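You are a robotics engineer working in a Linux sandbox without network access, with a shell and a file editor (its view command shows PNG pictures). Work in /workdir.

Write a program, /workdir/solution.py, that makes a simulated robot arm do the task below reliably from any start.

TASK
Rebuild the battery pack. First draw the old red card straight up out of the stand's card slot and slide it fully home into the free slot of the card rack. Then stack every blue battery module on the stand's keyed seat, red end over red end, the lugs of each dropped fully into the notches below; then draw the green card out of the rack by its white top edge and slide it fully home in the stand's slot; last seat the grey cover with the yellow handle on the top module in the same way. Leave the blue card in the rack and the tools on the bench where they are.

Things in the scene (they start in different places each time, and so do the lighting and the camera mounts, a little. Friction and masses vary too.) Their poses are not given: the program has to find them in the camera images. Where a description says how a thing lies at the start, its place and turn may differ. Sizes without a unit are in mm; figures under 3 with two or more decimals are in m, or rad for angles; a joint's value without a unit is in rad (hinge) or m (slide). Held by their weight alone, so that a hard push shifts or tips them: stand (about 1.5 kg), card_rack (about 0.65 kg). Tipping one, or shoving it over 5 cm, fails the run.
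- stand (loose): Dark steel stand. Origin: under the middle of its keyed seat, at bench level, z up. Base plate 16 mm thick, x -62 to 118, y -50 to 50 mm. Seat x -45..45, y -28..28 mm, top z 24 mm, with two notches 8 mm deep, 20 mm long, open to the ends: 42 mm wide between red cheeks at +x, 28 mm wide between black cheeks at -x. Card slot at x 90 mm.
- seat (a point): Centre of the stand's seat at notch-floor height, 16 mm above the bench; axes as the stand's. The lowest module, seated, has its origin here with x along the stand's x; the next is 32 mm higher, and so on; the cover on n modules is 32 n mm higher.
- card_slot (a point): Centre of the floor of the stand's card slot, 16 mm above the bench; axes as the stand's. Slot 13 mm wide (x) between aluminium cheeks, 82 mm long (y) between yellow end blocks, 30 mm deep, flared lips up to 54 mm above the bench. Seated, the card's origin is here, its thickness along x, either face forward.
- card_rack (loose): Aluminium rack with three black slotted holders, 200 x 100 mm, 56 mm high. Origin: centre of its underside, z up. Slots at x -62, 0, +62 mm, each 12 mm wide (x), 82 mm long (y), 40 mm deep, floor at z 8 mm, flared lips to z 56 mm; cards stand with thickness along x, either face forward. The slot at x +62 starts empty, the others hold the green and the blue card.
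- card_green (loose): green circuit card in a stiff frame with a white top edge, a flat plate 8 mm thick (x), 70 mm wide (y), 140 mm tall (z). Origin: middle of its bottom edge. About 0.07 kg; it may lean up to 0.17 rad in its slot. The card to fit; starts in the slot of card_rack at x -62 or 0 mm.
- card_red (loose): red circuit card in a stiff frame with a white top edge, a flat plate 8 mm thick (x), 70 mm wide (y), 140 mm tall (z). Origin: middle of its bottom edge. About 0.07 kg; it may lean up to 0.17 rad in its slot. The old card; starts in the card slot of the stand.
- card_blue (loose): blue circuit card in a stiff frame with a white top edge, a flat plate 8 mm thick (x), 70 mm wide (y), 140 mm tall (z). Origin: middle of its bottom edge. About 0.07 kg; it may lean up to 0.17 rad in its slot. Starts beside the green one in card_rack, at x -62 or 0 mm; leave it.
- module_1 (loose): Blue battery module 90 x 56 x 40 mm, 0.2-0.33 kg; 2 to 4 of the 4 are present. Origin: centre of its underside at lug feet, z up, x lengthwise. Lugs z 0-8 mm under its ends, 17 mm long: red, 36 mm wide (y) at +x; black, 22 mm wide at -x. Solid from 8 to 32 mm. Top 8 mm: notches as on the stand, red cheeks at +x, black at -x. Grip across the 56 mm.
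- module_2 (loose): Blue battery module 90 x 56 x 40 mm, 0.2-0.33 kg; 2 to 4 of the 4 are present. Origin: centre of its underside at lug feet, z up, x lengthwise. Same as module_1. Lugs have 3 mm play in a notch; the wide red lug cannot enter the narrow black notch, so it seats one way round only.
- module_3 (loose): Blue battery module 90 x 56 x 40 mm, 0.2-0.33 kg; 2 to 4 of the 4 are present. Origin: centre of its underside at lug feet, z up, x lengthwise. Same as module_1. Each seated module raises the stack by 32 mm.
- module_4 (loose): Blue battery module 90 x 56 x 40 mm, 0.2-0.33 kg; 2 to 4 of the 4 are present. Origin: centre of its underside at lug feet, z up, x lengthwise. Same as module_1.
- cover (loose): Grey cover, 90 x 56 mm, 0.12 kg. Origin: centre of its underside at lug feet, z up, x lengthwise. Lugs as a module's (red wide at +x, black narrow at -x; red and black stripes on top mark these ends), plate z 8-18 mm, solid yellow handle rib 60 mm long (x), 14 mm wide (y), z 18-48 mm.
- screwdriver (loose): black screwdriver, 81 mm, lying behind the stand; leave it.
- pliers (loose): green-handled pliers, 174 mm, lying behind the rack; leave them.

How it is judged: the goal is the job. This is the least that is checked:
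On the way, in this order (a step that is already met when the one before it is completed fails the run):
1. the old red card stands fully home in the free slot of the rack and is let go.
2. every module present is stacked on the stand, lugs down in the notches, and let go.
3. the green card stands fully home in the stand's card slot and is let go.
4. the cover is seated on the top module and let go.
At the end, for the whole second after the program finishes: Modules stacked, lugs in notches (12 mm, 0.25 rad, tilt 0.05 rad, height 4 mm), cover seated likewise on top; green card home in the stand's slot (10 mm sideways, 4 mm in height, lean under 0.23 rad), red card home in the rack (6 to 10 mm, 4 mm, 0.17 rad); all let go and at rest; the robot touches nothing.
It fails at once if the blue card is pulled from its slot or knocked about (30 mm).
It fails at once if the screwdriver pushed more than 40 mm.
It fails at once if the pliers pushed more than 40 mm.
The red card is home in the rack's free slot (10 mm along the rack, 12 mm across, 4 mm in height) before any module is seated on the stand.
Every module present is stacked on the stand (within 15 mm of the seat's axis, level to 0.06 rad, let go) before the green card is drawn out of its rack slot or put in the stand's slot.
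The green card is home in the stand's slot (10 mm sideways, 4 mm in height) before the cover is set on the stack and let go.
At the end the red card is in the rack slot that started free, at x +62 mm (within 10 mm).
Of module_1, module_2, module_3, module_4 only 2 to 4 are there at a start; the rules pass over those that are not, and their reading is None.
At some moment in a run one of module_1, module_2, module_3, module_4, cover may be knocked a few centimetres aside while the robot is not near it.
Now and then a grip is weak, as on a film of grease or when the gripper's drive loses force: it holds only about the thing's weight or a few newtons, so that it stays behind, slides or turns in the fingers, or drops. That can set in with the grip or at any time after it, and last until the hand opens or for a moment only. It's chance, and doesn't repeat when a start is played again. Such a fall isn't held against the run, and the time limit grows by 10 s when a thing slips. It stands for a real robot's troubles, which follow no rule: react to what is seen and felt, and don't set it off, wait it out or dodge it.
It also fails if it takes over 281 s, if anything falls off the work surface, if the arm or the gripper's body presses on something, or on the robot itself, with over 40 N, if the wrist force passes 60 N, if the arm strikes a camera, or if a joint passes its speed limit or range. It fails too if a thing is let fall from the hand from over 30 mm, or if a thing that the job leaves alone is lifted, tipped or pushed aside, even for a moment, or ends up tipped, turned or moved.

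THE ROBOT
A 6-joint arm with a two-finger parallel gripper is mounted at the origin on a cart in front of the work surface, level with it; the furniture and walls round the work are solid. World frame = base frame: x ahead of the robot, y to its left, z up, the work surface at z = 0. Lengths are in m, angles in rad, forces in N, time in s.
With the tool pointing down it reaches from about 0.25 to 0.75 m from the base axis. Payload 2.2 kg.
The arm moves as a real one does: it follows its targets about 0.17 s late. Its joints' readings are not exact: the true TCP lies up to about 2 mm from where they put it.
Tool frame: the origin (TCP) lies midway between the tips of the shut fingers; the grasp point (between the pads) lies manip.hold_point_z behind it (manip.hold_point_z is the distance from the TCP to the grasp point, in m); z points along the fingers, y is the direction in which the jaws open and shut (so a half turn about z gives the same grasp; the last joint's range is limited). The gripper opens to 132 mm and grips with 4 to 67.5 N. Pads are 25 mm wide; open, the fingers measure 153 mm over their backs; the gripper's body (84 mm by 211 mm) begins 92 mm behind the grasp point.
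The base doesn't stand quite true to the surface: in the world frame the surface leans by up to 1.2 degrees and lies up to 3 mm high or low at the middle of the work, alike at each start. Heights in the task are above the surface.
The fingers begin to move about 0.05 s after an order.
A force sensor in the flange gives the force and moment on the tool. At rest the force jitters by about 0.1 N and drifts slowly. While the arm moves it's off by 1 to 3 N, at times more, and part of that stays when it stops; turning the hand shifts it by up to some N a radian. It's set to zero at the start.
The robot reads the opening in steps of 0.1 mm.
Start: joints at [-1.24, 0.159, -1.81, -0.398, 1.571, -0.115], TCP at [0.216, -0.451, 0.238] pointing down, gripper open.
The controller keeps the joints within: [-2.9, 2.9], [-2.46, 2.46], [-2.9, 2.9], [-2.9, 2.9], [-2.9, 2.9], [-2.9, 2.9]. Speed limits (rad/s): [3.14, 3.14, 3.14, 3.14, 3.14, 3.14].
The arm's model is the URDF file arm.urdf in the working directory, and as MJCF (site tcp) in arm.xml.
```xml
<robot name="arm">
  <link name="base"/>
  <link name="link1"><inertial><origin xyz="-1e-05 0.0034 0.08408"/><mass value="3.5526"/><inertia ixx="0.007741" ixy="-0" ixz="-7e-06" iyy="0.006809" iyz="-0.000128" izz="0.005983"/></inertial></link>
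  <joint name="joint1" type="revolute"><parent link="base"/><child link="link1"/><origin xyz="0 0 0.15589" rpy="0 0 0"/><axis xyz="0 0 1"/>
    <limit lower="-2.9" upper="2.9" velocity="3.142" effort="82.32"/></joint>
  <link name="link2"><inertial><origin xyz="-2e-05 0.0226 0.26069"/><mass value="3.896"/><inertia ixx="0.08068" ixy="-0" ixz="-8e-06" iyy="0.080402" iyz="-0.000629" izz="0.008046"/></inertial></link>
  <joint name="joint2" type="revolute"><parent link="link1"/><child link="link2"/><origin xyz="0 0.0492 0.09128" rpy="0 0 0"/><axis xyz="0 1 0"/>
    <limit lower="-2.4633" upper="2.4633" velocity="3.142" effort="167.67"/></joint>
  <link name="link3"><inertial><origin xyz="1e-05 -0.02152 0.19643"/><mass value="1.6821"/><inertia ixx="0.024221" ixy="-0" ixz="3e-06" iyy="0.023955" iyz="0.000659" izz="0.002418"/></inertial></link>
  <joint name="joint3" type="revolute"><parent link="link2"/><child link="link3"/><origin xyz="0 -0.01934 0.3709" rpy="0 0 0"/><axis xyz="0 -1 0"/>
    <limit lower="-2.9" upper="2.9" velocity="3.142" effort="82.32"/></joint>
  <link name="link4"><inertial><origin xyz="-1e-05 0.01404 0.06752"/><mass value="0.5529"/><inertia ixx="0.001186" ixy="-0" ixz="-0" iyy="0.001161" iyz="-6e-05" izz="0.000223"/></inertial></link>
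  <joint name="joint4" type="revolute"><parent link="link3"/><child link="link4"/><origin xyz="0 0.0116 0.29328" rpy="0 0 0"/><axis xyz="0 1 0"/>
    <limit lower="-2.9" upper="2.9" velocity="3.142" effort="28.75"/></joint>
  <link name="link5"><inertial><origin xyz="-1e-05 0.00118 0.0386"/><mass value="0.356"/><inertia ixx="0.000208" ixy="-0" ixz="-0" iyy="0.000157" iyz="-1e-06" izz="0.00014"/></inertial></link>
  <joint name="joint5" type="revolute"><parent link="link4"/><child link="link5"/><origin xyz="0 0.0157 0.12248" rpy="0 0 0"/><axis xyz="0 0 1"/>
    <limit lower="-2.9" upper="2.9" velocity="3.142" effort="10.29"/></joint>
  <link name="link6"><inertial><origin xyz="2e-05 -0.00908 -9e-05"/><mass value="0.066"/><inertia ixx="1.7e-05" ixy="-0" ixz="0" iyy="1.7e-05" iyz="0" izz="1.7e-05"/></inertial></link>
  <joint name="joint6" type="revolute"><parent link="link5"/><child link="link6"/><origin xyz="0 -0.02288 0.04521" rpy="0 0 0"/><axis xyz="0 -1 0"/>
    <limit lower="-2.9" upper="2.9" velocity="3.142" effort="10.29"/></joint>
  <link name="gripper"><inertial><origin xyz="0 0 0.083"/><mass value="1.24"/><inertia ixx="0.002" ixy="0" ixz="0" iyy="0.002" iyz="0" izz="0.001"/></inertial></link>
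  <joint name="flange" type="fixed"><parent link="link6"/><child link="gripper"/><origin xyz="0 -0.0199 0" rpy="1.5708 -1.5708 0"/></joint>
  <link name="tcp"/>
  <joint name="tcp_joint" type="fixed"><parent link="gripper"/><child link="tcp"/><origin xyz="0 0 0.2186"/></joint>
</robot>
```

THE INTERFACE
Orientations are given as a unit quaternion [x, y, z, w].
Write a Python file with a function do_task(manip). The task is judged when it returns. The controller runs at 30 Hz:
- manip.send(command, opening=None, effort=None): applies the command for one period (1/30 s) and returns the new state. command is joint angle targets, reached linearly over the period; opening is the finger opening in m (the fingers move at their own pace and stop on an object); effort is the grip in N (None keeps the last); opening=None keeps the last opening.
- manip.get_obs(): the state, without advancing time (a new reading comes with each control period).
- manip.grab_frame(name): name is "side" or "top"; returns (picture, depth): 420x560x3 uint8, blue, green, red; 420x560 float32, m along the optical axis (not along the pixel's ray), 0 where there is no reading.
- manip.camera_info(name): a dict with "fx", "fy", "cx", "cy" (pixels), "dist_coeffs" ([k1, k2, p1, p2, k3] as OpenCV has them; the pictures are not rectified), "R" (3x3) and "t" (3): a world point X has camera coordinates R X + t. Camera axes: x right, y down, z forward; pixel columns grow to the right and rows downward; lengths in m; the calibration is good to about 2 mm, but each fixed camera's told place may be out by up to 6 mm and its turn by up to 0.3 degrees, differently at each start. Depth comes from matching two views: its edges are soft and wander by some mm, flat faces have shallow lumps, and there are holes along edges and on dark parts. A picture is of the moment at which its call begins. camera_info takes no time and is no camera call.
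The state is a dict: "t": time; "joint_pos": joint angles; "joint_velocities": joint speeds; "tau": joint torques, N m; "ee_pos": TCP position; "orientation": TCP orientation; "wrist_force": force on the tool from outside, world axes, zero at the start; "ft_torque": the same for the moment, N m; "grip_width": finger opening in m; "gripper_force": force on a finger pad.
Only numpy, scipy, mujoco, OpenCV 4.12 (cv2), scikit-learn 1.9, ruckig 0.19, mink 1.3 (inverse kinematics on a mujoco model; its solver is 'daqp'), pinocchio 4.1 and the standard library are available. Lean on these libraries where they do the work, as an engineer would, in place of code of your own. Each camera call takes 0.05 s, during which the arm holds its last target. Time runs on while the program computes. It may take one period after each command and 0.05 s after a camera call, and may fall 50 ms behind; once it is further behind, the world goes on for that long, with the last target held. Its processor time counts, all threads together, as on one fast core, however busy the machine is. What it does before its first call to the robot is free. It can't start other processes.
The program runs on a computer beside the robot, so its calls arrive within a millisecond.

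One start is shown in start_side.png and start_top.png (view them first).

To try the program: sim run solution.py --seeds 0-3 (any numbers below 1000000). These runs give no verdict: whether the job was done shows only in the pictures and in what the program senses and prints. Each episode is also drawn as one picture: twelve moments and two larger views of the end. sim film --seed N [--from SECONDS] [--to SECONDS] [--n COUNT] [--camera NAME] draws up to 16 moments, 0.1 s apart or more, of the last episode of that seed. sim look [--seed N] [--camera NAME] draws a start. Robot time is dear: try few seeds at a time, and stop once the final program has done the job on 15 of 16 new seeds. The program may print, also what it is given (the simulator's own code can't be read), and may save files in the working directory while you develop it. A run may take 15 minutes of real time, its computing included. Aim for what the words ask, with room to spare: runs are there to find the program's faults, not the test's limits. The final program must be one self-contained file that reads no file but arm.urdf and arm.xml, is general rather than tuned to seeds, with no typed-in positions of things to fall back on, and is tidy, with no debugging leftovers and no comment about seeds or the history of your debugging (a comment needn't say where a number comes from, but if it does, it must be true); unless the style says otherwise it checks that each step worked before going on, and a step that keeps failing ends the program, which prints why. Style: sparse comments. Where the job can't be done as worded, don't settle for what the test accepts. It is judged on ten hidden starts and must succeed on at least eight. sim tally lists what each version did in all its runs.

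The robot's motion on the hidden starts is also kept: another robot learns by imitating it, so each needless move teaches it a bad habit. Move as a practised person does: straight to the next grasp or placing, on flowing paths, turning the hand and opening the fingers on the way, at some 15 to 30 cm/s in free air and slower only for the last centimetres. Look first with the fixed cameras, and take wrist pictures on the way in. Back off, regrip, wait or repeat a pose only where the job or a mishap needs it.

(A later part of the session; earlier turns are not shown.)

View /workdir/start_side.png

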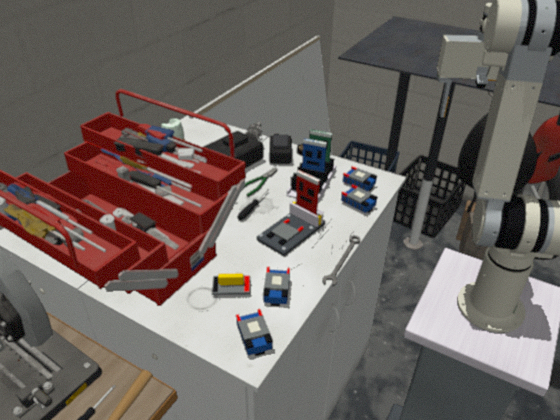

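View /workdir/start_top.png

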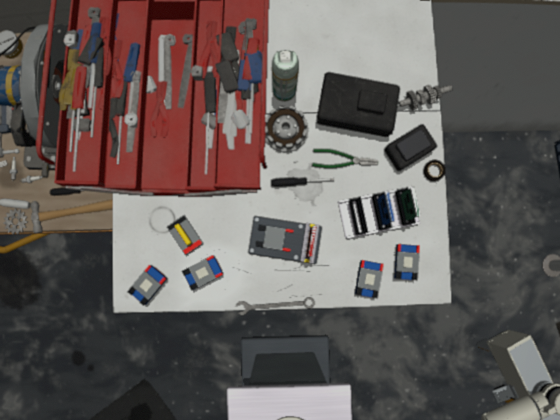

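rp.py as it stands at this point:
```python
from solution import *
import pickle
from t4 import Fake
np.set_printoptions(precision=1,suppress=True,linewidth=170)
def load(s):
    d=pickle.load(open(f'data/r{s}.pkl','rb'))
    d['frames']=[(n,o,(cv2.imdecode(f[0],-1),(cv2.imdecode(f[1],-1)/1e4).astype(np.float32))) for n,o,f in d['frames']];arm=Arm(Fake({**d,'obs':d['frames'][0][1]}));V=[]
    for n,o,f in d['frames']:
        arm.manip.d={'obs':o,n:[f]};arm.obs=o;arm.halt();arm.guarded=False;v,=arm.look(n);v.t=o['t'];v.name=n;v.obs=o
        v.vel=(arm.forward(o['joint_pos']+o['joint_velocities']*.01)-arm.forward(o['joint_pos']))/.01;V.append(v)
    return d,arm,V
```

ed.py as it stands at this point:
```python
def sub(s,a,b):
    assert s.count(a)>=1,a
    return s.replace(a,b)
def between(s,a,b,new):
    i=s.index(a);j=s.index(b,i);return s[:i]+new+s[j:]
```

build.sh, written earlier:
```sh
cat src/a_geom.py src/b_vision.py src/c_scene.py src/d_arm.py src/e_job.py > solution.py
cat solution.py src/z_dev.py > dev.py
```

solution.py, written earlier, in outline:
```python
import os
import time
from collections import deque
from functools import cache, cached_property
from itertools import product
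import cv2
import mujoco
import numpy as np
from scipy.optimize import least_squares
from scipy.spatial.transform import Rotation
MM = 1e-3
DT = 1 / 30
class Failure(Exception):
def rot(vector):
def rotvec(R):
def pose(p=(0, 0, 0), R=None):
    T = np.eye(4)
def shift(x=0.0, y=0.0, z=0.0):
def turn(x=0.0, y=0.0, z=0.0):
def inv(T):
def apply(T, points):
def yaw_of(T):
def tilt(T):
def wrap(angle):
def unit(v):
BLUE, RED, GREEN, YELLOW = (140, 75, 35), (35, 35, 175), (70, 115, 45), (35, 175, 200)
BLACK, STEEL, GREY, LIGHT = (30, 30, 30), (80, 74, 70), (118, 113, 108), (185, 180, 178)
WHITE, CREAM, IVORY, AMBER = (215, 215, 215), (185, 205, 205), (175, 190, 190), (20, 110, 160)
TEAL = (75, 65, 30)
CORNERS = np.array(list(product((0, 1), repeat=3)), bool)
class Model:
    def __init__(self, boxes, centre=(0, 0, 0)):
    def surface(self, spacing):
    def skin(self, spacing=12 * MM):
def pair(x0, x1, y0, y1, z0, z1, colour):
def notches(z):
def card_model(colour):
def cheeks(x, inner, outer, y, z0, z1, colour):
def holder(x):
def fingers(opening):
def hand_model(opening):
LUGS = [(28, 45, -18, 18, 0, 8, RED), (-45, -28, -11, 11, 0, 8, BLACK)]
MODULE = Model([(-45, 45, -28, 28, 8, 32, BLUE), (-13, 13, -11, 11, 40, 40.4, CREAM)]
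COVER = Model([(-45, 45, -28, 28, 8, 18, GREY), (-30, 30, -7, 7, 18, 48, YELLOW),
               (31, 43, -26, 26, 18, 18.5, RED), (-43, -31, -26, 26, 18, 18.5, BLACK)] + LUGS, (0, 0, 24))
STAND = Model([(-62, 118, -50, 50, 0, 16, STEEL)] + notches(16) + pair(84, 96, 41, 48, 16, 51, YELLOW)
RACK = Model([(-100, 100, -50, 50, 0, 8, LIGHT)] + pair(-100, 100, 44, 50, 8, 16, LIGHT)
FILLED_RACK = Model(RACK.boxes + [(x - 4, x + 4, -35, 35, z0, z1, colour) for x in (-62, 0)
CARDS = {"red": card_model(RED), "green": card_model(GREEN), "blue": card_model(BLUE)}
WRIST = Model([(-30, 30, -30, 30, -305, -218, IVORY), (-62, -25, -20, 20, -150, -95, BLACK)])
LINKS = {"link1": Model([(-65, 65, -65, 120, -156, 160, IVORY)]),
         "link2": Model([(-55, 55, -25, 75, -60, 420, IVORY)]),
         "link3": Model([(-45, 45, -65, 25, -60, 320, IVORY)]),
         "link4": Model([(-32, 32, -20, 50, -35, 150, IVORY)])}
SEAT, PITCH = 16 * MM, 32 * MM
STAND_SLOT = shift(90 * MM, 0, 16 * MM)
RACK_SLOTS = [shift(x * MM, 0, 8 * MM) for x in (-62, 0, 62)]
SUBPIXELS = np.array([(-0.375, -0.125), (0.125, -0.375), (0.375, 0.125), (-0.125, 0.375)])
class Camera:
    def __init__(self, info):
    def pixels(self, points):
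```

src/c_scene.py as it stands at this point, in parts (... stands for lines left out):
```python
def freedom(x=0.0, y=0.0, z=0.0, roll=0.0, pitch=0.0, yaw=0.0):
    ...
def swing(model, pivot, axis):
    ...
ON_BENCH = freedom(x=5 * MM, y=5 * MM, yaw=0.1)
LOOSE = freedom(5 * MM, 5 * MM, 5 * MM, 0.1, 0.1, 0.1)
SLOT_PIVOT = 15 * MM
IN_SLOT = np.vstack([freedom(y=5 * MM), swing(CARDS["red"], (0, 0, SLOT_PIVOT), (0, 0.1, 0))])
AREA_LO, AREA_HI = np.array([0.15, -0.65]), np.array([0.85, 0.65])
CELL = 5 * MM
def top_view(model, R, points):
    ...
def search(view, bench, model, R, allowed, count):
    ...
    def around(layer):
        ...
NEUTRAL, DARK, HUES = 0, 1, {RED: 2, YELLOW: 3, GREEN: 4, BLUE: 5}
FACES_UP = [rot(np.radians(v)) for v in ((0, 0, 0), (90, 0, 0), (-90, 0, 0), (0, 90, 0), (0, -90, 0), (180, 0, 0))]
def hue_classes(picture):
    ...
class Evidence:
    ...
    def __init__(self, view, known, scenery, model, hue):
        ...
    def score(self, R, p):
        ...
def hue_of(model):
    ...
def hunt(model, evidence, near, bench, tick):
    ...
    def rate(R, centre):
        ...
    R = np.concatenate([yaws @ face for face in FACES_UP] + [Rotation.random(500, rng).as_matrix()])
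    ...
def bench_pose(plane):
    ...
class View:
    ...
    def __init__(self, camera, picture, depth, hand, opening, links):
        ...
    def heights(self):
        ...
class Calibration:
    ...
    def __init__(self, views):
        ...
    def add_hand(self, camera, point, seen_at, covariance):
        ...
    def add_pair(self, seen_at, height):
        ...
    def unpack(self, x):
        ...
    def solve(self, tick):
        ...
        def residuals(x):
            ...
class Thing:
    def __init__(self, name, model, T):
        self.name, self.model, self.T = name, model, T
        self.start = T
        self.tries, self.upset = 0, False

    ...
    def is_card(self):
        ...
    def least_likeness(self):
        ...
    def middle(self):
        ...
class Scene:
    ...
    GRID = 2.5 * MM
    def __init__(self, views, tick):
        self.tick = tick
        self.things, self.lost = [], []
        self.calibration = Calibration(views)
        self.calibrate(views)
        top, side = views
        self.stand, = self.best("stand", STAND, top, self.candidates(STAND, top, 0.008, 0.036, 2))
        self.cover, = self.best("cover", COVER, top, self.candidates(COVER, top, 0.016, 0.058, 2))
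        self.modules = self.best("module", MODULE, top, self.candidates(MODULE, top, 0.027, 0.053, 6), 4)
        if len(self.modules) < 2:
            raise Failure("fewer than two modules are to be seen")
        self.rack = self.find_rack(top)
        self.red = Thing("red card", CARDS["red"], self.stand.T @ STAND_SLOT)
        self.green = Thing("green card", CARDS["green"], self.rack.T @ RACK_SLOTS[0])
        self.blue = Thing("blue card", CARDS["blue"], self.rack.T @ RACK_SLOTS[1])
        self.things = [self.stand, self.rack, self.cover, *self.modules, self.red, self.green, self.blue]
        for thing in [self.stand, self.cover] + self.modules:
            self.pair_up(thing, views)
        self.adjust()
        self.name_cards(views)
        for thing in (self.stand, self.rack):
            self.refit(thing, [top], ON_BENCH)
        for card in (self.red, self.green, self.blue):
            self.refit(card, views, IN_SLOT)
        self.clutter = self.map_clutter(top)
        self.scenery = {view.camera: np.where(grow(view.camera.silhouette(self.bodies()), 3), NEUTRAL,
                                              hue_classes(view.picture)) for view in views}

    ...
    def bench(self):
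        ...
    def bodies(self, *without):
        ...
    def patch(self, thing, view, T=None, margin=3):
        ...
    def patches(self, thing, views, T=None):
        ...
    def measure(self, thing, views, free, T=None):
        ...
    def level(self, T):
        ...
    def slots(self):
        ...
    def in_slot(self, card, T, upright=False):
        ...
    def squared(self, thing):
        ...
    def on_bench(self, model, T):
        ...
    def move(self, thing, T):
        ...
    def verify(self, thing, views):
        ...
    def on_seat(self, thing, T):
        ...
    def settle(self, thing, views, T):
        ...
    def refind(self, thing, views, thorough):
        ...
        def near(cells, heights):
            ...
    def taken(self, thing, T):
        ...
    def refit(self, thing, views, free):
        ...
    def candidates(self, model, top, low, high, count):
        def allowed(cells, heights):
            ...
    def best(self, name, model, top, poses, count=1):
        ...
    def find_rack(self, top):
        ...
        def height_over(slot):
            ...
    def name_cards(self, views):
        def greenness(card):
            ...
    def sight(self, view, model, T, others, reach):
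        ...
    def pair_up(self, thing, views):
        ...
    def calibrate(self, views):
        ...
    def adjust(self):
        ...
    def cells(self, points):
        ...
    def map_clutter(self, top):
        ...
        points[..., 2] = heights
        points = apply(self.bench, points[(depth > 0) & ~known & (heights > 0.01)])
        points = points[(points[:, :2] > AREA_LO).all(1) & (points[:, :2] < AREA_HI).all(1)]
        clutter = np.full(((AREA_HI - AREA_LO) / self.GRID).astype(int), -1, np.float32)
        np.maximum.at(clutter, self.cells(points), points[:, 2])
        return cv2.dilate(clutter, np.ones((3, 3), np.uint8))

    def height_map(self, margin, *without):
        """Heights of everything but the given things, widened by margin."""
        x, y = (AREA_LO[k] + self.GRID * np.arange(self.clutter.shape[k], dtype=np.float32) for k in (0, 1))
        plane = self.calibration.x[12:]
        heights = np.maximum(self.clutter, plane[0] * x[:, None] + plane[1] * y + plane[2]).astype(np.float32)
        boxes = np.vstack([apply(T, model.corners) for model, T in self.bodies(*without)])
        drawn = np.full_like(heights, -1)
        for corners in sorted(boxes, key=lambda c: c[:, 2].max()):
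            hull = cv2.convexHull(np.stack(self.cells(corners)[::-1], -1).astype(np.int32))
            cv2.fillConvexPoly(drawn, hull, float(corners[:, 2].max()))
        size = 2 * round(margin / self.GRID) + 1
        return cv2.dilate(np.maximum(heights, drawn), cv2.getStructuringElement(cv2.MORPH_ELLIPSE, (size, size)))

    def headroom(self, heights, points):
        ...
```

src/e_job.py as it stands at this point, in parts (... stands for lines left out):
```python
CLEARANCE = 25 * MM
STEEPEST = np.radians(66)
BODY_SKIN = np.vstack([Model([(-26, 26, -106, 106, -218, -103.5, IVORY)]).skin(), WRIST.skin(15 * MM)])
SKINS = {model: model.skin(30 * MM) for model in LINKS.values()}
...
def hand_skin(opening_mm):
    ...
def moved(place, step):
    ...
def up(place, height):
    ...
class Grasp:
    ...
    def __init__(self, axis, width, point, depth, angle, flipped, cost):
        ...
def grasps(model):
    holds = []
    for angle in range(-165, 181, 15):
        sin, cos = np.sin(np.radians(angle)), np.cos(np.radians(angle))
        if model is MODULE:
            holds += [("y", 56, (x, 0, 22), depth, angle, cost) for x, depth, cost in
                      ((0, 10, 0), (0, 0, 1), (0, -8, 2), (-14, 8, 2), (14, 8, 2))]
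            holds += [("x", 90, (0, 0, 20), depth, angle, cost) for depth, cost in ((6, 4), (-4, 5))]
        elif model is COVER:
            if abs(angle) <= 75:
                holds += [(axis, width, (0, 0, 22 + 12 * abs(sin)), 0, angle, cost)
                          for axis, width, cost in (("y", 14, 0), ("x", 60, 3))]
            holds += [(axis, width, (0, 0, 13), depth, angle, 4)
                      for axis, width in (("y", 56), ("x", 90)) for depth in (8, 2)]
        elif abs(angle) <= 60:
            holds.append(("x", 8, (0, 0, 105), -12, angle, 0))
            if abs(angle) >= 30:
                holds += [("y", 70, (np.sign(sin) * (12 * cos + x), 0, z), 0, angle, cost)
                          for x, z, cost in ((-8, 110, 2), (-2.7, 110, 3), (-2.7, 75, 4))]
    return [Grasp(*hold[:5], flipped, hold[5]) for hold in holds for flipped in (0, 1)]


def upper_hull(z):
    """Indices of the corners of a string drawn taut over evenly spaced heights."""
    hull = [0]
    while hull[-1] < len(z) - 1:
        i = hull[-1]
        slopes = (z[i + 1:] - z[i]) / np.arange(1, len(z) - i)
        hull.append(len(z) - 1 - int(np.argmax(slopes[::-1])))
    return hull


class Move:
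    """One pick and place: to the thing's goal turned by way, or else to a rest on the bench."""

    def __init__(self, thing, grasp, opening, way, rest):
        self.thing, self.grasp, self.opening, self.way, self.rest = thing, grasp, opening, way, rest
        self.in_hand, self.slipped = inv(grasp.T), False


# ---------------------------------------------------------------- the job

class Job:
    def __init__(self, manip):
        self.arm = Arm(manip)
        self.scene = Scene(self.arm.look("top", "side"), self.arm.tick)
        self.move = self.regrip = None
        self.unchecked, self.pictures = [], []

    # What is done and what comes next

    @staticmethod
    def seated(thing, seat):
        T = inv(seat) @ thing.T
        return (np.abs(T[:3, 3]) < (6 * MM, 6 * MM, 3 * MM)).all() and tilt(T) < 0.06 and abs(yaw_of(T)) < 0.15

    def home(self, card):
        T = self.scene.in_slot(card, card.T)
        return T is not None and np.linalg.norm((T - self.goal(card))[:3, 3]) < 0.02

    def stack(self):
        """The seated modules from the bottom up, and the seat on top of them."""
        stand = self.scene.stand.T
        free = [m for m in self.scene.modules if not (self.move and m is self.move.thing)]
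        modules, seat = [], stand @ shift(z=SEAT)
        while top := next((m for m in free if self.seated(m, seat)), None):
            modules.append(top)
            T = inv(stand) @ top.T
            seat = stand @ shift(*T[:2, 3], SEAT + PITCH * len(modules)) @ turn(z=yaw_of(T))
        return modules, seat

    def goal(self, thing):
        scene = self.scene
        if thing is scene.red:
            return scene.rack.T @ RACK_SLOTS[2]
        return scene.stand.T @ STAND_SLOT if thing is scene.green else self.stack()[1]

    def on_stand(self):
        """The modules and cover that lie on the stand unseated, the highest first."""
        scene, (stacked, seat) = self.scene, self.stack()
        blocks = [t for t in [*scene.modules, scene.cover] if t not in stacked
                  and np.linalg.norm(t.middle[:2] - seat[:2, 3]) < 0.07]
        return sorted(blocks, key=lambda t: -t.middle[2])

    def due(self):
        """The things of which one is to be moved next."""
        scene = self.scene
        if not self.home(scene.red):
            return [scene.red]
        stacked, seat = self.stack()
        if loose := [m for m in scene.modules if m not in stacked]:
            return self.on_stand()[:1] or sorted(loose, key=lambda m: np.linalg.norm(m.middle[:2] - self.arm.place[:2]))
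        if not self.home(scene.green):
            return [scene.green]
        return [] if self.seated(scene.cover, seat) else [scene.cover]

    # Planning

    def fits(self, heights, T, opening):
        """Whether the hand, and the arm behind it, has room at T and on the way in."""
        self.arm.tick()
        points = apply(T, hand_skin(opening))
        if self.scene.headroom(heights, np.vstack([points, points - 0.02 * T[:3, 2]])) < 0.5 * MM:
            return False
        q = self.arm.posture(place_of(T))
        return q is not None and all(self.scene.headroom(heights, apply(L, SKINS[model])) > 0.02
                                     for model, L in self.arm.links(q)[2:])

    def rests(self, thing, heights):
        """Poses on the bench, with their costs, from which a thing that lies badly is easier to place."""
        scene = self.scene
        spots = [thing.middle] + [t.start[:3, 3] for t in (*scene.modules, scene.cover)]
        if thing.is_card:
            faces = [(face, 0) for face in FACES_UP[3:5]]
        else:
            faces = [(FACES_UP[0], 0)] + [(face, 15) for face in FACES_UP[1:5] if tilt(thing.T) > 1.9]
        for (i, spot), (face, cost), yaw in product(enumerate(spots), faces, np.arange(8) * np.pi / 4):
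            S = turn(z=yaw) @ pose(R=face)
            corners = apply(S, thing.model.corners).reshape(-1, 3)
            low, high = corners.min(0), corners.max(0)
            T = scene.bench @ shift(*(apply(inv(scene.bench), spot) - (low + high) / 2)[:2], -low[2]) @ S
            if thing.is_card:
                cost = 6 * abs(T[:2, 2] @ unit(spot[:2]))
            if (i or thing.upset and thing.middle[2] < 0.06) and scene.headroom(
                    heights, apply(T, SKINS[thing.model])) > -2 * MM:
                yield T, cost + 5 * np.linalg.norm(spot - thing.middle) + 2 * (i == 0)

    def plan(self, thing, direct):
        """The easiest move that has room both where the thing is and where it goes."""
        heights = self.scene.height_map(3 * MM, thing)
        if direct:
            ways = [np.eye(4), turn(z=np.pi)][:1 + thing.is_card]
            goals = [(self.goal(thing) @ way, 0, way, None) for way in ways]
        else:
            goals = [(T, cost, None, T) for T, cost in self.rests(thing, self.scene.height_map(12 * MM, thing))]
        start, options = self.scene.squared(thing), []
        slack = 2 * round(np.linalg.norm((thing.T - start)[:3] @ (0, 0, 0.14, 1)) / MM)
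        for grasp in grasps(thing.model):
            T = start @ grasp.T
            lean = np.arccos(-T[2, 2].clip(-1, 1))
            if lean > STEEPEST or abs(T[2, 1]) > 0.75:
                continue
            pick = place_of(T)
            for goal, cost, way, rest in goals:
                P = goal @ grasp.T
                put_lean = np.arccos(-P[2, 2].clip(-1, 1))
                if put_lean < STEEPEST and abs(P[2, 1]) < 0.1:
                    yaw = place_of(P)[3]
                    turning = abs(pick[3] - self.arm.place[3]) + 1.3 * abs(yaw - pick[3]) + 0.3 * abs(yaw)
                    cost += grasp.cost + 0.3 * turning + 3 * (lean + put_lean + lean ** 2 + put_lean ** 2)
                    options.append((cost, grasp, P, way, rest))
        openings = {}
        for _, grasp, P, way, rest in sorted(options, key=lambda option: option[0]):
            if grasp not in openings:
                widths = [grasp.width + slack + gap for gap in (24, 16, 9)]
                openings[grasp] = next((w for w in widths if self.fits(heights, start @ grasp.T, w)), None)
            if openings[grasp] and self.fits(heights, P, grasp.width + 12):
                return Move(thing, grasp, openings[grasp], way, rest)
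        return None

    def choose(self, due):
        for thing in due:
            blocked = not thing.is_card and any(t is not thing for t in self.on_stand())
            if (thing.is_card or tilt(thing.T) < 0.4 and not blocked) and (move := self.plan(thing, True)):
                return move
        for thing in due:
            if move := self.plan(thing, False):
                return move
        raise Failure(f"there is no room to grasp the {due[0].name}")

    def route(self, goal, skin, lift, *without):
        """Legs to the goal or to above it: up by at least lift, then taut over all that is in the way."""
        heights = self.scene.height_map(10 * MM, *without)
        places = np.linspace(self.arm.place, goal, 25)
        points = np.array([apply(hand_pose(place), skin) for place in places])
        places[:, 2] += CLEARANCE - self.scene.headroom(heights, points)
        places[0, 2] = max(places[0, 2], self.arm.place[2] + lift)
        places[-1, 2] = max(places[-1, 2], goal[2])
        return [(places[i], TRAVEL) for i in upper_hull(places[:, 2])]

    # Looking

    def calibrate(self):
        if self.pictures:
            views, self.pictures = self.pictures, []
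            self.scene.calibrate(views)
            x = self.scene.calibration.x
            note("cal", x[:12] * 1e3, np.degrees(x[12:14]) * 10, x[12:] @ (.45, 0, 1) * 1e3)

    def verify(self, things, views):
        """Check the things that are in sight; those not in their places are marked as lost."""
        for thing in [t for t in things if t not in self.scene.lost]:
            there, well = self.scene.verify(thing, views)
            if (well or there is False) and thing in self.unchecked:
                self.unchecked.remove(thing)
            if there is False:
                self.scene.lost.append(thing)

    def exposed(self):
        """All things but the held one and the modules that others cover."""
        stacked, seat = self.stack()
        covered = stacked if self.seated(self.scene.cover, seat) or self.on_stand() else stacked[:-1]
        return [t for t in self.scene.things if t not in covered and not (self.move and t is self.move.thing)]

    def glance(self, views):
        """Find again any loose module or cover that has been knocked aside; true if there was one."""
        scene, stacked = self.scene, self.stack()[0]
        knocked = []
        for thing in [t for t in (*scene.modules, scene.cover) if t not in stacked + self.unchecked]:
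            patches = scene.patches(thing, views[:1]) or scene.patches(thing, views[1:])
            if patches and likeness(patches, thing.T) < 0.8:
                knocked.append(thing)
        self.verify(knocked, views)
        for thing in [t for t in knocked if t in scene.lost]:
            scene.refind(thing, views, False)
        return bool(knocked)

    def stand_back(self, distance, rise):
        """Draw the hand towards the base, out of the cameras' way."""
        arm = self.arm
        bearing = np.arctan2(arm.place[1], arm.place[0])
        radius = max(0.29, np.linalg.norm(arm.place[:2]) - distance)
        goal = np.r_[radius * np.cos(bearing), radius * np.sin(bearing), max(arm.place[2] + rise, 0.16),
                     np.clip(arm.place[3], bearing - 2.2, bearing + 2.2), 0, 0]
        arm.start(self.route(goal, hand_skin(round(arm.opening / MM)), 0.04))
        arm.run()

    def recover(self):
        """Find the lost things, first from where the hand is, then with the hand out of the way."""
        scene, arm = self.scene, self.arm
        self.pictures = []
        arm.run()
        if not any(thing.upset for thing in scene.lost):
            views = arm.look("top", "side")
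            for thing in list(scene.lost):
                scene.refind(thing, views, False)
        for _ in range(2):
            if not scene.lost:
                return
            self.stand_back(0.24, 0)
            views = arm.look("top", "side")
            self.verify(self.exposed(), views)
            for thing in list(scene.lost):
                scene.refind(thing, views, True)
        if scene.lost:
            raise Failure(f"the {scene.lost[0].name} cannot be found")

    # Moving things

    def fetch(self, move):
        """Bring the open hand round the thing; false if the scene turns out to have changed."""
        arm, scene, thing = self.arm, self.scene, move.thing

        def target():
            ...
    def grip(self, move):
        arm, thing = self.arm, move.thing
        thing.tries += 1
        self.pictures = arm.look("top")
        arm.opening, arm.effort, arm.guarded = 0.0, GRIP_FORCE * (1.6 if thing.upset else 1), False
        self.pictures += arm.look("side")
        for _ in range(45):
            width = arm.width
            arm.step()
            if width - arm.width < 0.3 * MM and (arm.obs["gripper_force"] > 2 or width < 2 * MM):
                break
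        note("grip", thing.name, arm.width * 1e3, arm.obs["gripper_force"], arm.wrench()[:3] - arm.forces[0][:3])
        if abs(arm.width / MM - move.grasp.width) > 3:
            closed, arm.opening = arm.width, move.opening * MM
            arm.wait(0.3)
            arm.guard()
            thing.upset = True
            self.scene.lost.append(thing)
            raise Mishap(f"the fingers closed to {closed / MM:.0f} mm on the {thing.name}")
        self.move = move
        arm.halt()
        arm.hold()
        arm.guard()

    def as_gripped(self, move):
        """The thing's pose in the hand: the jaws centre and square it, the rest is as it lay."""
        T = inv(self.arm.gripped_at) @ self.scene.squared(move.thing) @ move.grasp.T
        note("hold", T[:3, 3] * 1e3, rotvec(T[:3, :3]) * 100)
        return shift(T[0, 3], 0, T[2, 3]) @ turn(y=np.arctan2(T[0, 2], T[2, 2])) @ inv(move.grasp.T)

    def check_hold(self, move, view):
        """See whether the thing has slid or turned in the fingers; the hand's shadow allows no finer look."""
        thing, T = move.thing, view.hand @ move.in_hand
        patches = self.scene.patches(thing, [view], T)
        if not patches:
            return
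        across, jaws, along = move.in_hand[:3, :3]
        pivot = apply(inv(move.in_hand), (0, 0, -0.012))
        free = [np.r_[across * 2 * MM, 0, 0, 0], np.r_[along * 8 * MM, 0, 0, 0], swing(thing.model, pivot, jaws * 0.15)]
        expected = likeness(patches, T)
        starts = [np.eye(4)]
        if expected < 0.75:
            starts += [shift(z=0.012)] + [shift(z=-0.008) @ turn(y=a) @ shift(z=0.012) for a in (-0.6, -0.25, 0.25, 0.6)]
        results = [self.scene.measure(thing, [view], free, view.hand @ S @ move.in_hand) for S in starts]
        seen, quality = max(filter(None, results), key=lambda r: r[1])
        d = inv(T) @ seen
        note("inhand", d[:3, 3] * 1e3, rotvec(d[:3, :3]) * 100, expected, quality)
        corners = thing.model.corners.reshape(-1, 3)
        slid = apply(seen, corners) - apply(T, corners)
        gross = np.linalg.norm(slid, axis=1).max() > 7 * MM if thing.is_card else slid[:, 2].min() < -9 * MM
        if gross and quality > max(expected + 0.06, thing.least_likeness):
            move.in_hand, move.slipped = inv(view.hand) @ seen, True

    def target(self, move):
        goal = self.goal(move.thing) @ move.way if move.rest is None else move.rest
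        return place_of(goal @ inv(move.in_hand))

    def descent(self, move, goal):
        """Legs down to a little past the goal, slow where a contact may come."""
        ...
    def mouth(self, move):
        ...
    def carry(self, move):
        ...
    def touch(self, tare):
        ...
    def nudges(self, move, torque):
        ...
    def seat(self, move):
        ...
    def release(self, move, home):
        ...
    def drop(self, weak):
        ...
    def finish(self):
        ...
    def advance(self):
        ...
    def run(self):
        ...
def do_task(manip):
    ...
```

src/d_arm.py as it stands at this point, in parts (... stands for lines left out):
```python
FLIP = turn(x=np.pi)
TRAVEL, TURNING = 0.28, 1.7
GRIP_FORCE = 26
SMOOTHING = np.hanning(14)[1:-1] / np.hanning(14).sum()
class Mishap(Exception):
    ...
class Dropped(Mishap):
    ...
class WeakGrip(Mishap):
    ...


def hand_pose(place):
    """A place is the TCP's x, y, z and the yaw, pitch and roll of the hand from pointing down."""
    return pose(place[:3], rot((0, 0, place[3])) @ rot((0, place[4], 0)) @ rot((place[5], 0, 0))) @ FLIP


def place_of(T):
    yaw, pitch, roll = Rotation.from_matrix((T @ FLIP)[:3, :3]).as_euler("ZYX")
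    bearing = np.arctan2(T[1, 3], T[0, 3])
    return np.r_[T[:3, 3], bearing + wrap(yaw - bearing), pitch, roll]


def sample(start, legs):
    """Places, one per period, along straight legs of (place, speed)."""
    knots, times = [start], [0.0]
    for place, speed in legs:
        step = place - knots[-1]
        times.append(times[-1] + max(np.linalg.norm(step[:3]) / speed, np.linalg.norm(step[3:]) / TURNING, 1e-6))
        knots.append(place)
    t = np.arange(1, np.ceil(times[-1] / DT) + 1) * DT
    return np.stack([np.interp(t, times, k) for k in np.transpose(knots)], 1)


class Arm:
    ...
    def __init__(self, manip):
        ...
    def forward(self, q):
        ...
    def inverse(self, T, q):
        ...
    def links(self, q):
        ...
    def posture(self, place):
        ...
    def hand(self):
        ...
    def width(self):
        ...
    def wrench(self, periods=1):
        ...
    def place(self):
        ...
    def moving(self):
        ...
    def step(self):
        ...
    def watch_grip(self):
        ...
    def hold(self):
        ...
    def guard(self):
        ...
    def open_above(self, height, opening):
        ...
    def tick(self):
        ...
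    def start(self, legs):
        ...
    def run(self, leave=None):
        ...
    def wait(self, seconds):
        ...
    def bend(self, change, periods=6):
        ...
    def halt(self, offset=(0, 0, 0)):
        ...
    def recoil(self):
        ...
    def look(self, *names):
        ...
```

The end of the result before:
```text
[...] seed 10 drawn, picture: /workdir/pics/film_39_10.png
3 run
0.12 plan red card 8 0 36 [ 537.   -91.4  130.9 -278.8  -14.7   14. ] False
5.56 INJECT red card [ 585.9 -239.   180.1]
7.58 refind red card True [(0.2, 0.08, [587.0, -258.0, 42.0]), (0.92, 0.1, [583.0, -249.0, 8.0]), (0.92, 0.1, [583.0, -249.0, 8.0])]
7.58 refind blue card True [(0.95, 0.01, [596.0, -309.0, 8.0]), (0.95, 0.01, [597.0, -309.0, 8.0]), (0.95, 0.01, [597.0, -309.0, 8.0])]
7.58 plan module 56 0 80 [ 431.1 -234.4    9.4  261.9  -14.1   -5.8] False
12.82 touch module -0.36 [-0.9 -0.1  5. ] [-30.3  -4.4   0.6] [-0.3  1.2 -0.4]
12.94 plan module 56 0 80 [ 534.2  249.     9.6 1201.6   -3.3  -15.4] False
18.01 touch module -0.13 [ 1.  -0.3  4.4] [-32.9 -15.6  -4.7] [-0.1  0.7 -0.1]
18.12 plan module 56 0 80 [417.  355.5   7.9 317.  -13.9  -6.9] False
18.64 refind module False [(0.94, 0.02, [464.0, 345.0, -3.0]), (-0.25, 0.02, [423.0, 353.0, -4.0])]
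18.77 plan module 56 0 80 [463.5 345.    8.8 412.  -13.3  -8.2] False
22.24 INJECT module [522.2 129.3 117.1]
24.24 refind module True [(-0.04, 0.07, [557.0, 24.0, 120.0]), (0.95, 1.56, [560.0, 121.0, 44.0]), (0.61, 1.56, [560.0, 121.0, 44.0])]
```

```bash
cd /workdir; python - <<'E'
from rp import *
rows=[]
for seed in (8,9,10):
    d,arm,V=load(seed);t,s=V[-2:]
    rows.append(np.hstack([cv2.resize(t.picture[140:320,130:460],None,fx=3,fy=3,interpolation=cv2.INTER_CUBIC),cv2.resize(s.picture[110:290,200:400],None,fx=3,fy=3,interpolation=cv2.INTER_CUBIC)]))
cv2.imwrite('a.png',np.vstack(rows))
E
```

View /workdir/a.png

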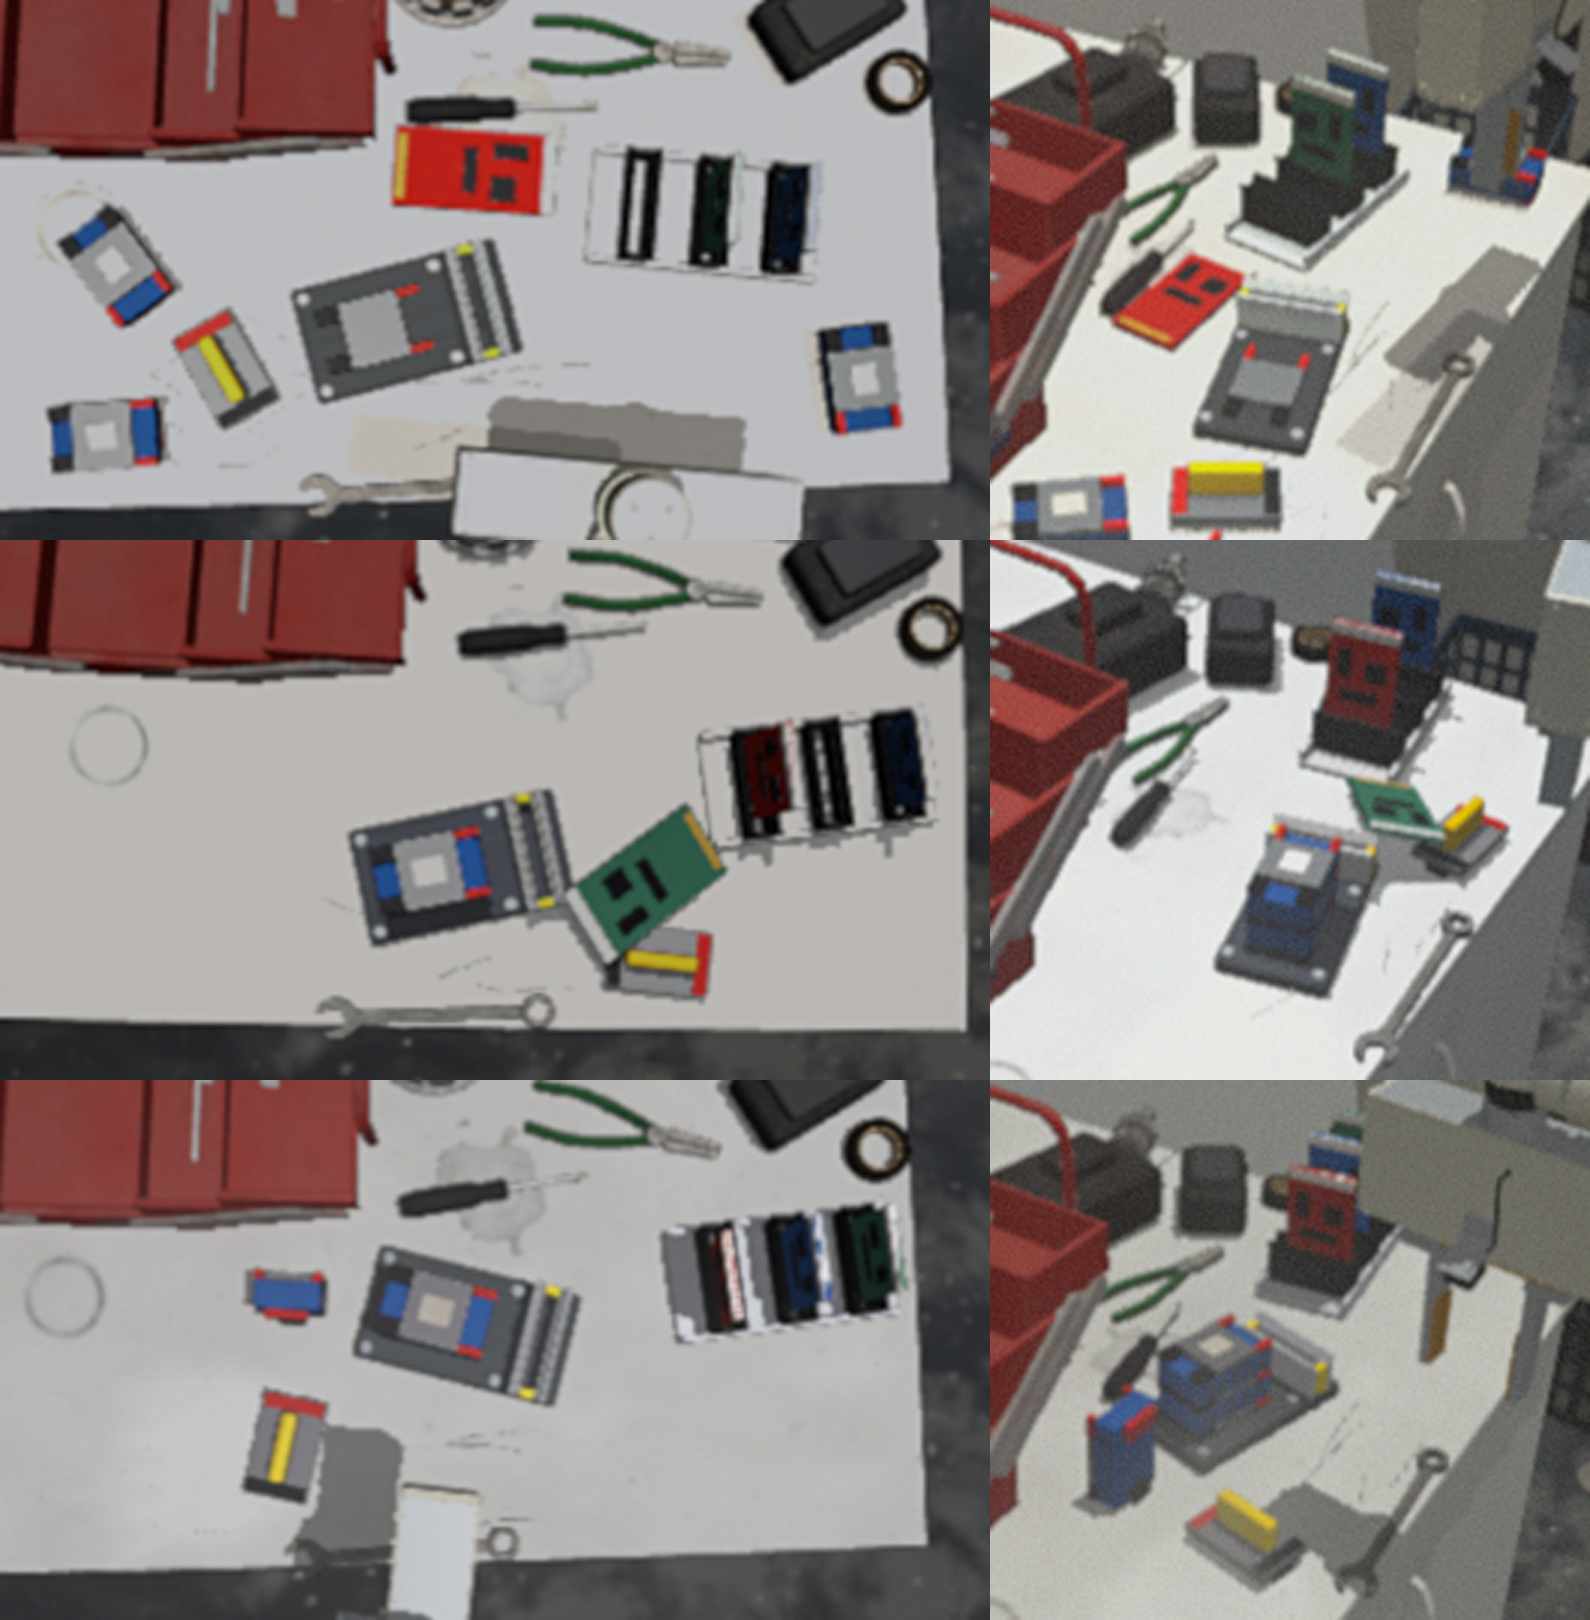

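```bash
cd /workdir; python - <<'E'
from ed import *
s=open('src/c_scene.py').read()
s=sub(s,"        self.start = T\n        self.tries, self.upset = 0, False\n","        self.tries, self.upset, self.missed = 0, False, []\n")
s=sub(s,"        self.clutter = self.map_clutter(top)\n","        self.clutter = self.map_clutter(top)\n        self.inland = self.map_bench(top)\n")
s=sub(s,'''    def height_map(''','''    def grid(self):
        """The point on the bench under each cell of the maps."""
        xy = AREA_LO + self.GRID * np.stack(np.indices(self.clutter.shape, np.float32), -1)
        return np.dstack([xy, xy @ self.calibration.x[12:14] + self.calibration.x[14]]).astype(np.float32)

    def map_bench(self, top):
        """Each cell's distance from the edge of the bench."""
        uv = top.camera.pixels(self.grid()).astype(np.float32)
        on_bench = cv2.remap(top.heights, uv, None, cv2.INTER_LINEAR, borderValue=-1) > -0.03
        return cv2.distanceTransform(on_bench.astype(np.uint8), cv2.DIST_L2, 3) * self.GRID

    def open_spots(self, thing):
        """The points of the bench within easy reach that have the most room, with that room."""
        grid = self.grid()
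        bare = self.height_map(0, thing) < grid[..., 2] + 2 * MM
        room = np.minimum(cv2.distanceTransform(bare.astype(np.uint8), cv2.DIST_L2, 3) * self.GRID, self.inland - 0.03)
        room[np.abs(np.linalg.norm(grid[..., :2], axis=2) - 0.52) > 0.11] = 0
        spots = []
        while len(spots) < 5 and room.max() > 0.035:
            spots.append((grid[np.unravel_index(room.argmax(), room.shape)], room.max()))
            room[np.linalg.norm(grid - spots[-1][0], axis=2) < 0.07] = 0
        return spots

    def height_map(''')
s=between(s,"        x, y = (AREA_LO[k]","        boxes = ",'''        x, y = (AREA_LO[k] + self.GRID * np.arange(self.clutter.shape[k], dtype=np.float32) for k in (0, 1))
        plane = self.calibration.x[12:].astype(np.float32)
        heights = np.maximum(self.clutter, plane[0] * x[:, None] + plane[1] * y + plane[2]).astype(np.float32)
''')
open('src/c_scene.py','w').write(s)

s=open('src/e_job.py').read()
s=between(s,"        elif abs(angle) <= 60:\n            holds.append","    return [Grasp(",'''        else:
            if abs(angle) <= 60:
                holds.append(("x", 8, (0, 0, 105), -12, angle, 0))
            if 30 <= abs(angle) <= 135:
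                holds += [("y", 70, (np.sign(sin) * (12 * abs(cos) + x), 0, z), 0, angle, cost) for x, z, cost in
                          ((-8, 105, 2), (-8, 75, 3), (-2.7, 105, 3), (-2.7, 75, 4), (-2.7, 127, 5), (-2.7, 45, 6),
                           (-2.7, 15, 7))]
''')
s=sub(s,'''def upper_hull''','''def lean(T):
    """How far the hand is from pointing down."""
    return np.arccos(np.clip(-T[..., 2, 2], -1, 1))


def upper_hull''')
s=between(s,"    def rests(","    def route(",'''    def rests(self, thing):
        """Poses on the bench, with their costs, from which a thing that lies badly is easier to place."""
        scene = self.scene
        heights = scene.height_map(10 * MM, thing)
        if thing.is_card:
            faces = [(face, 0) for face in FACES_UP[3:5]]
        else:
            faces = [(FACES_UP[0], 0), (FACES_UP[5], 40)] + [(face, 20) for face in FACES_UP[1:5]]
            if thing.model is COVER:
                faces[1:] = [((inv(scene.bench) @ thing.T)[:3, :3], 30)] * (tilt(thing.T) > 0.4)
        for (spot, room), (face, cost), yaw in product(scene.open_spots(thing), faces, np.arange(12) * np.pi / 6):
            S = turn(z=yaw) @ pose(R=face)
            corners = apply(S, thing.model.corners).reshape(-1, 3)
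            low, high = corners.min(0), corners.max(0)
            T = scene.bench @ shift(*(apply(inv(scene.bench), spot) - (low + high) / 2)[:2], -low[2]) @ S
            points = apply(T, SKINS[thing.model])
            if scene.headroom(heights, points) > -2 * MM and scene.inland[scene.cells(points)].min() > 0.03:
                yield T, cost + 4 * np.linalg.norm(spot - thing.middle) - 30 * room + 3 * abs(T[:2, 2] @ unit(spot[:2]))

    def workable(self, thing, heights, T):
        """Whether the thing, resting at T, offers a grasp by which it can be held upright."""
        fair = [g for g in grasps(thing.model) if max(lean(g.T), lean(T @ g.T)) < 0.9 and abs((T @ g.T)[2, 1]) < 0.1]
        return not fair or any(self.fits(heights, T @ g.T, g.width + 16) for g in fair)

    def plan(self, thing, direct, margin):
        """The easiest move that has room both where the thing is and where it goes."""
        heights = self.scene.height_map(margin, thing)
        if direct:
            ways = [np.eye(4), turn(z=np.pi)][:1 + thing.is_card]
            goals = [(self.goal(thing) @ way, 0) for way in ways]
        elif not (goals := list(self.rests(thing))):
            return None
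        poses, costs = map(np.array, zip(*goals))
        start, options = self.scene.squared(thing), []
        for grasp in grasps(thing.model):
            pick, puts = start @ grasp.T, poses @ grasp.T
            if lean(pick) > STEEPEST or abs(pick[2, 1]) > 0.75 or direct and thing.is_card and grasp.T[2, 3] < 0.07:
                continue
            yaw, put_yaws = hand_yaw(pick), hand_yaw(puts)
            cost = (costs + grasp.cost + 8 * thing.missed.count(grasp)
                    + 0.3 * (abs(yaw - self.arm.place[3]) + 1.3 * np.abs(put_yaws - yaw) + 0.3 * np.abs(put_yaws))
                    + 3 * (lean(pick) + lean(pick) ** 2 + lean(puts) + lean(puts) ** 2))
            usable = (lean(puts) < STEEPEST) & (np.abs(puts[:, 2, 1]) < 0.1)
            options += [(cost[i], grasp, i) for i in np.flatnonzero(usable)]
        slack = 2 * round(np.linalg.norm((thing.T - start)[:3] @ (0, 0, 0.14, 1)) / MM)

        @cache
        def opening(grasp):
            widths = [grasp.width + slack + gap for gap in (24, 16, 9)]
            return next((w for w in widths if self.fits(heights, start @ grasp.T, w)), None)

        @cache
        def worthwhile(i):
            return direct or self.workable(thing, heights, poses[i])

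        for _, grasp, i in sorted(options, key=lambda option: option[0]):
            if opening(grasp) and worthwhile(i) and self.fits(heights, poses[i] @ grasp.T, grasp.width + 12):
                return Move(thing, grasp, opening(grasp), *((ways[i], None) if direct else (None, poses[i])))
        return None

    def choose(self, due):
        for margin, direct, thing in product((3 * MM, 0), (True, False), due):
            ready = thing.is_card or tilt(thing.T) < 0.4 and all(t is thing for t in self.on_stand())
            if (ready or not direct) and (move := self.plan(thing, direct, margin)):
                return move
        raise Failure(f"there is no room to grasp the {due[0].name}")

''')
s=between(s,"        for _ in range(2):\n            if not scene.lost","    # Moving things",'''        for _ in range(2):
            if not scene.lost:
                return
            self.stand_back(0.24, 0)
            views, checked = arm.look("top", "side"), set()
            # A falling thing may have disturbed others, and laid bare some that were covered.
            while things := [t for t in scene.lost + self.exposed() if t not in checked]:
                checked.add(things[0])
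                self.verify(things[:1], views)
                if things[0] in scene.lost:
                    scene.refind(things[0], views, True)
        if scene.lost:
            raise Failure(f"the {scene.lost[0].name} cannot be found")

''')
s=sub(s,'''            thing.upset = True
            self.scene.lost.append(thing)
            raise''','''            thing.upset = True
            thing.missed.append(move.grasp)
            self.scene.lost.append(thing)
            raise''')
s=between(s,"    def check_hold(","    def target(self, move)",'''    def check_hold(self, move, views):
        """See whether the thing has slid or turned in the fingers; the hand's shadow allows no finer look."""
        thing, view = move.thing, views[-1]
        T = view.hand @ move.in_hand
        patches = self.scene.patches(thing, [view], T)
        if not patches:
            return
        across, jaws, along = move.in_hand[:3, :3]
        pivot = apply(inv(move.in_hand), (0, 0, -0.012))
        free = [np.r_[across * 2 * MM, 0, 0, 0], np.r_[along * 8 * MM, 0, 0, 0], swing(thing.model, pivot, jaws * 0.15)]
        expected = likeness(patches, T)
        starts = [np.eye(4)]
        if expected < 0.65:
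            starts += [shift(z=0.012)] + [shift(z=-0.008) @ turn(y=a) @ shift(z=0.012) for a in (-0.6, -0.25, 0.25, 0.6)]
        results = [self.scene.measure(thing, [view], free, view.hand @ S @ move.in_hand) for S in starts]
        seen, quality = max(filter(None, results), key=lambda r: r[1])
        d = inv(T) @ seen
        note("inhand", d[:3, 3] * 1e3, rotvec(d[:3, :3]) * 100, expected, quality)
        corners = thing.model.corners.reshape(-1, 3)
        slid = apply(seen, corners) - apply(T, corners)
        gross = np.linalg.norm(slid, axis=1).max() > 7 * MM if thing.is_card else slid[:, 2].min() < -9 * MM
        if gross and quality > max(expected + 0.08, thing.least_likeness):
            move.in_hand, move.slipped = inv(view.hand) @ seen, True

'''.replace("move, views):","move, view):").replace("thing, view = move.thing, views[-1]\n        T = view.hand @ move.in_hand","thing, T = move.thing, view.hand @ move.in_hand"))
open('src/e_job.py','w').write(s)

s=open('src/d_arm.py').read()
s=between(s,"def place_of(","def sample(",'''def hand_yaw(T):
    """The yaw, taken within half a turn of the arm's bearing as the last joint's range demands."""
    bearing = np.arctan2(T[..., 1, 3], T[..., 0, 3])
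    return bearing + wrap(np.arctan2(T[..., 1, 0], T[..., 0, 0]) - bearing)


def place_of(T):
    return np.r_[T[:3, 3], hand_yaw(T), -np.arcsin(T[2, 0]), np.arctan2(-T[2, 1], -T[2, 2])]


''')
open('src/d_arm.py','w').write(s)
E
sh build.sh; cat > t13.py <<'E'
from rp import *
import solution as S
S.note=lambda *a:None
def job(seed):
    d,arm,V=load(seed);j=Job.__new__(Job);j.arm=arm;arm.tick=lambda:0;j.scene=Scene(V[:2],lambda:0);j.move=None;j.unchecked=[];return j,V
def chain(j,th,show=False):
    for k in range(5):
        t=time.process_time()
        try: m=j.choose([th])
        except Failure: return 'FAIL%d'%k
        if show: print('  ',m.grasp.width,m.grasp.T[:3,3]*1e3,m.opening,place_of(th.T@m.grasp.T)*1e3,None if m.rest is None else (m.rest[:3,3]*1e3,round(tilt(m.rest),2)),round(time.process_time()-t,2))
        if m.rest is None: return k
        th.T=m.rest
    return 'LOOP'
if __name__=='__main__':
  for seed in (8,9,10):
    j,V=job(seed);sc=j.scene;th={8:sc.red,9:sc.green,10:max(sc.modules,key=lambda m:m.T[1,3])}[seed]
    if seed>8:
        sc.red.T=j.goal(sc.red)
        for m in sc.modules:
            if m is not th: m.T=j.goal(m)
    sc.lost=[th];th.T=shift(.55,-.05,.1);t=time.process_time();print(sc.refind(th,V[-2:],True),th.T[:3,3],time.process_time()-t);print(chain(j,th,True))
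  rng=np.random.default_rng(0)
  from collections import Counter
  for kind in ('red','green','module','cover'):
    C=Counter()
    for seed in (4,5,6,7,8,9,10):
        j,V=job(seed);sc=j.scene;th=sc.modules[0] if kind=='module' else getattr(sc,kind)
        if kind!='red':
            sc.red.T=j.goal(sc.red)
            for m in sc.modules[(kind=='module')*2:]: m.T=j.goal(m)
        if kind=='cover': sc.green.T=j.goal(sc.green)
        a,b=th.middle,j.goal(th)[:3,3];H=sc.height_map(.002,th);n=0
        while n<6:
            f=rng.integers(3,5) if th.is_card else rng.integers(1,6)
            R=FACES_UP[f] if kind!='cover' or f>2 else rot((np.radians(125 if f==1 else -125),0,0))
            Q=turn(z=rng.uniform(0,6.3))@pose(R=R);c=apply(Q,th.model.corners).reshape(-1,3);p=a+(b-a)*rng.random()+rng.normal(size=3)*.05
            T=sc.bench@shift(*(p-(c.min(0)+c.max(0))/2)[:2],-c[:,2].min())@Q;P=apply(T,SKINS[th.model])
            if sc.headroom(H,P)<-.002 or sc.inland[sc.cells(P)].min()<.005: continue
            n+=1;th.T=T;C[(int(f),chain(j,th))]+=1
    print(kind,sorted(C.items(),key=str))
E
OMP_NUM_THREADS=1 timeout 1500 python t13.py
```

```text
True [0.6 0.  0. ] 0.8229210459999998
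FAIL0
True [ 0.5 -0.2  0. ] 0.7472105870000005
   70 [ 0.4  0.  75. ] 79 [ 472.3 -143.2   30.6 -993.9   34.9  209.1] (array([550.1, 226.8,   0.9]), np.float64(1.58)) 0.17
   70 [  5.8   0.  105. ] 94 [  497.6   317.8     5.7 -1052.2  -794.3     7. ] None 0.02
1
True [0.6 0.1 0. ] 0.8519572269999998
   56 [-10.   0.  22.] 80 [582.1 119.4  33.2 -80.6 -14.8  -1.1] (array([526.3, 252.8,  42. ]), np.float64(1.58)) 0.25
   56 [-7.1 -0.  14.9] 80 [  519.    265.7    34.8 -1058.9  -794.7    16.5] (array([515. , 272.5,  -3.2]), np.float64(0.01)) 0.25
   56 [ 0. -0. 12.] 80 [  514.8   272.5     8.8 -1570.8    -2.3    14.7] None 0.02
2
red [((3, 'FAIL0'), 9), ((3, 0), 5), ((3, 1), 7), ((4, 'FAIL0'), 7), ((4, 0), 6), ((4, 1), 8)]
green [((3, 0), 4), ((3, 1), 19), ((4, 'FAIL0'), 1), ((4, 0), 7), ((4, 1), 11)]
module [((1, 'FAIL0'), 1), ((1, 1), 5), ((1, 2), 4), ((2, 1), 2), ((2, 2), 1), ((3, 'FAIL0'), 1), ((3, 1), 7), ((3, 2), 4), ((4, 1), 4), ((4, 2), 7), ((5, 2), 5), ((5, 3), 1)]
Traceback (most recent call last):
  File "/workdir/t13.py", line 40, in <module>
    n+=1;th.T=T;C[(int(f),chain(j,th))]+=1
                          ~~~~~^^^^^^
  File "/workdir/t13.py", line 9, in chain
    try: m=j.choose([th])
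           ~~~~~~~~^^^^^^
  File "/workdir/solution.py", line 1435, in choose
    if (ready or not direct) and (move := self.plan(thing, direct, margin)):
                                          ~~~~~~~~~^^^^^^^^^^^^^^^^^^^^^^^
  File "/workdir/solution.py", line 1402, in plan
    elif not (goals := list(self.rests(thing))):
                       ~~~~^^^^^^^^^^^^^^^^^^^
  File "/workdir/solution.py", line 1381, in rests
    faces[1:] = [((inv(scene.bench) @ thing.T)[:3, :3], 30)] * (tilt(thing.T) > 0.4)
                ~~~~~~~~~~~~~~~~~~~~~~~~~~~~~~~~~~~~~~~~~~~~~^~~~~~~~~~~~~~~~~~~~~~~
TypeError: can't multiply sequence by non-int of type 'numpy.bool'
```

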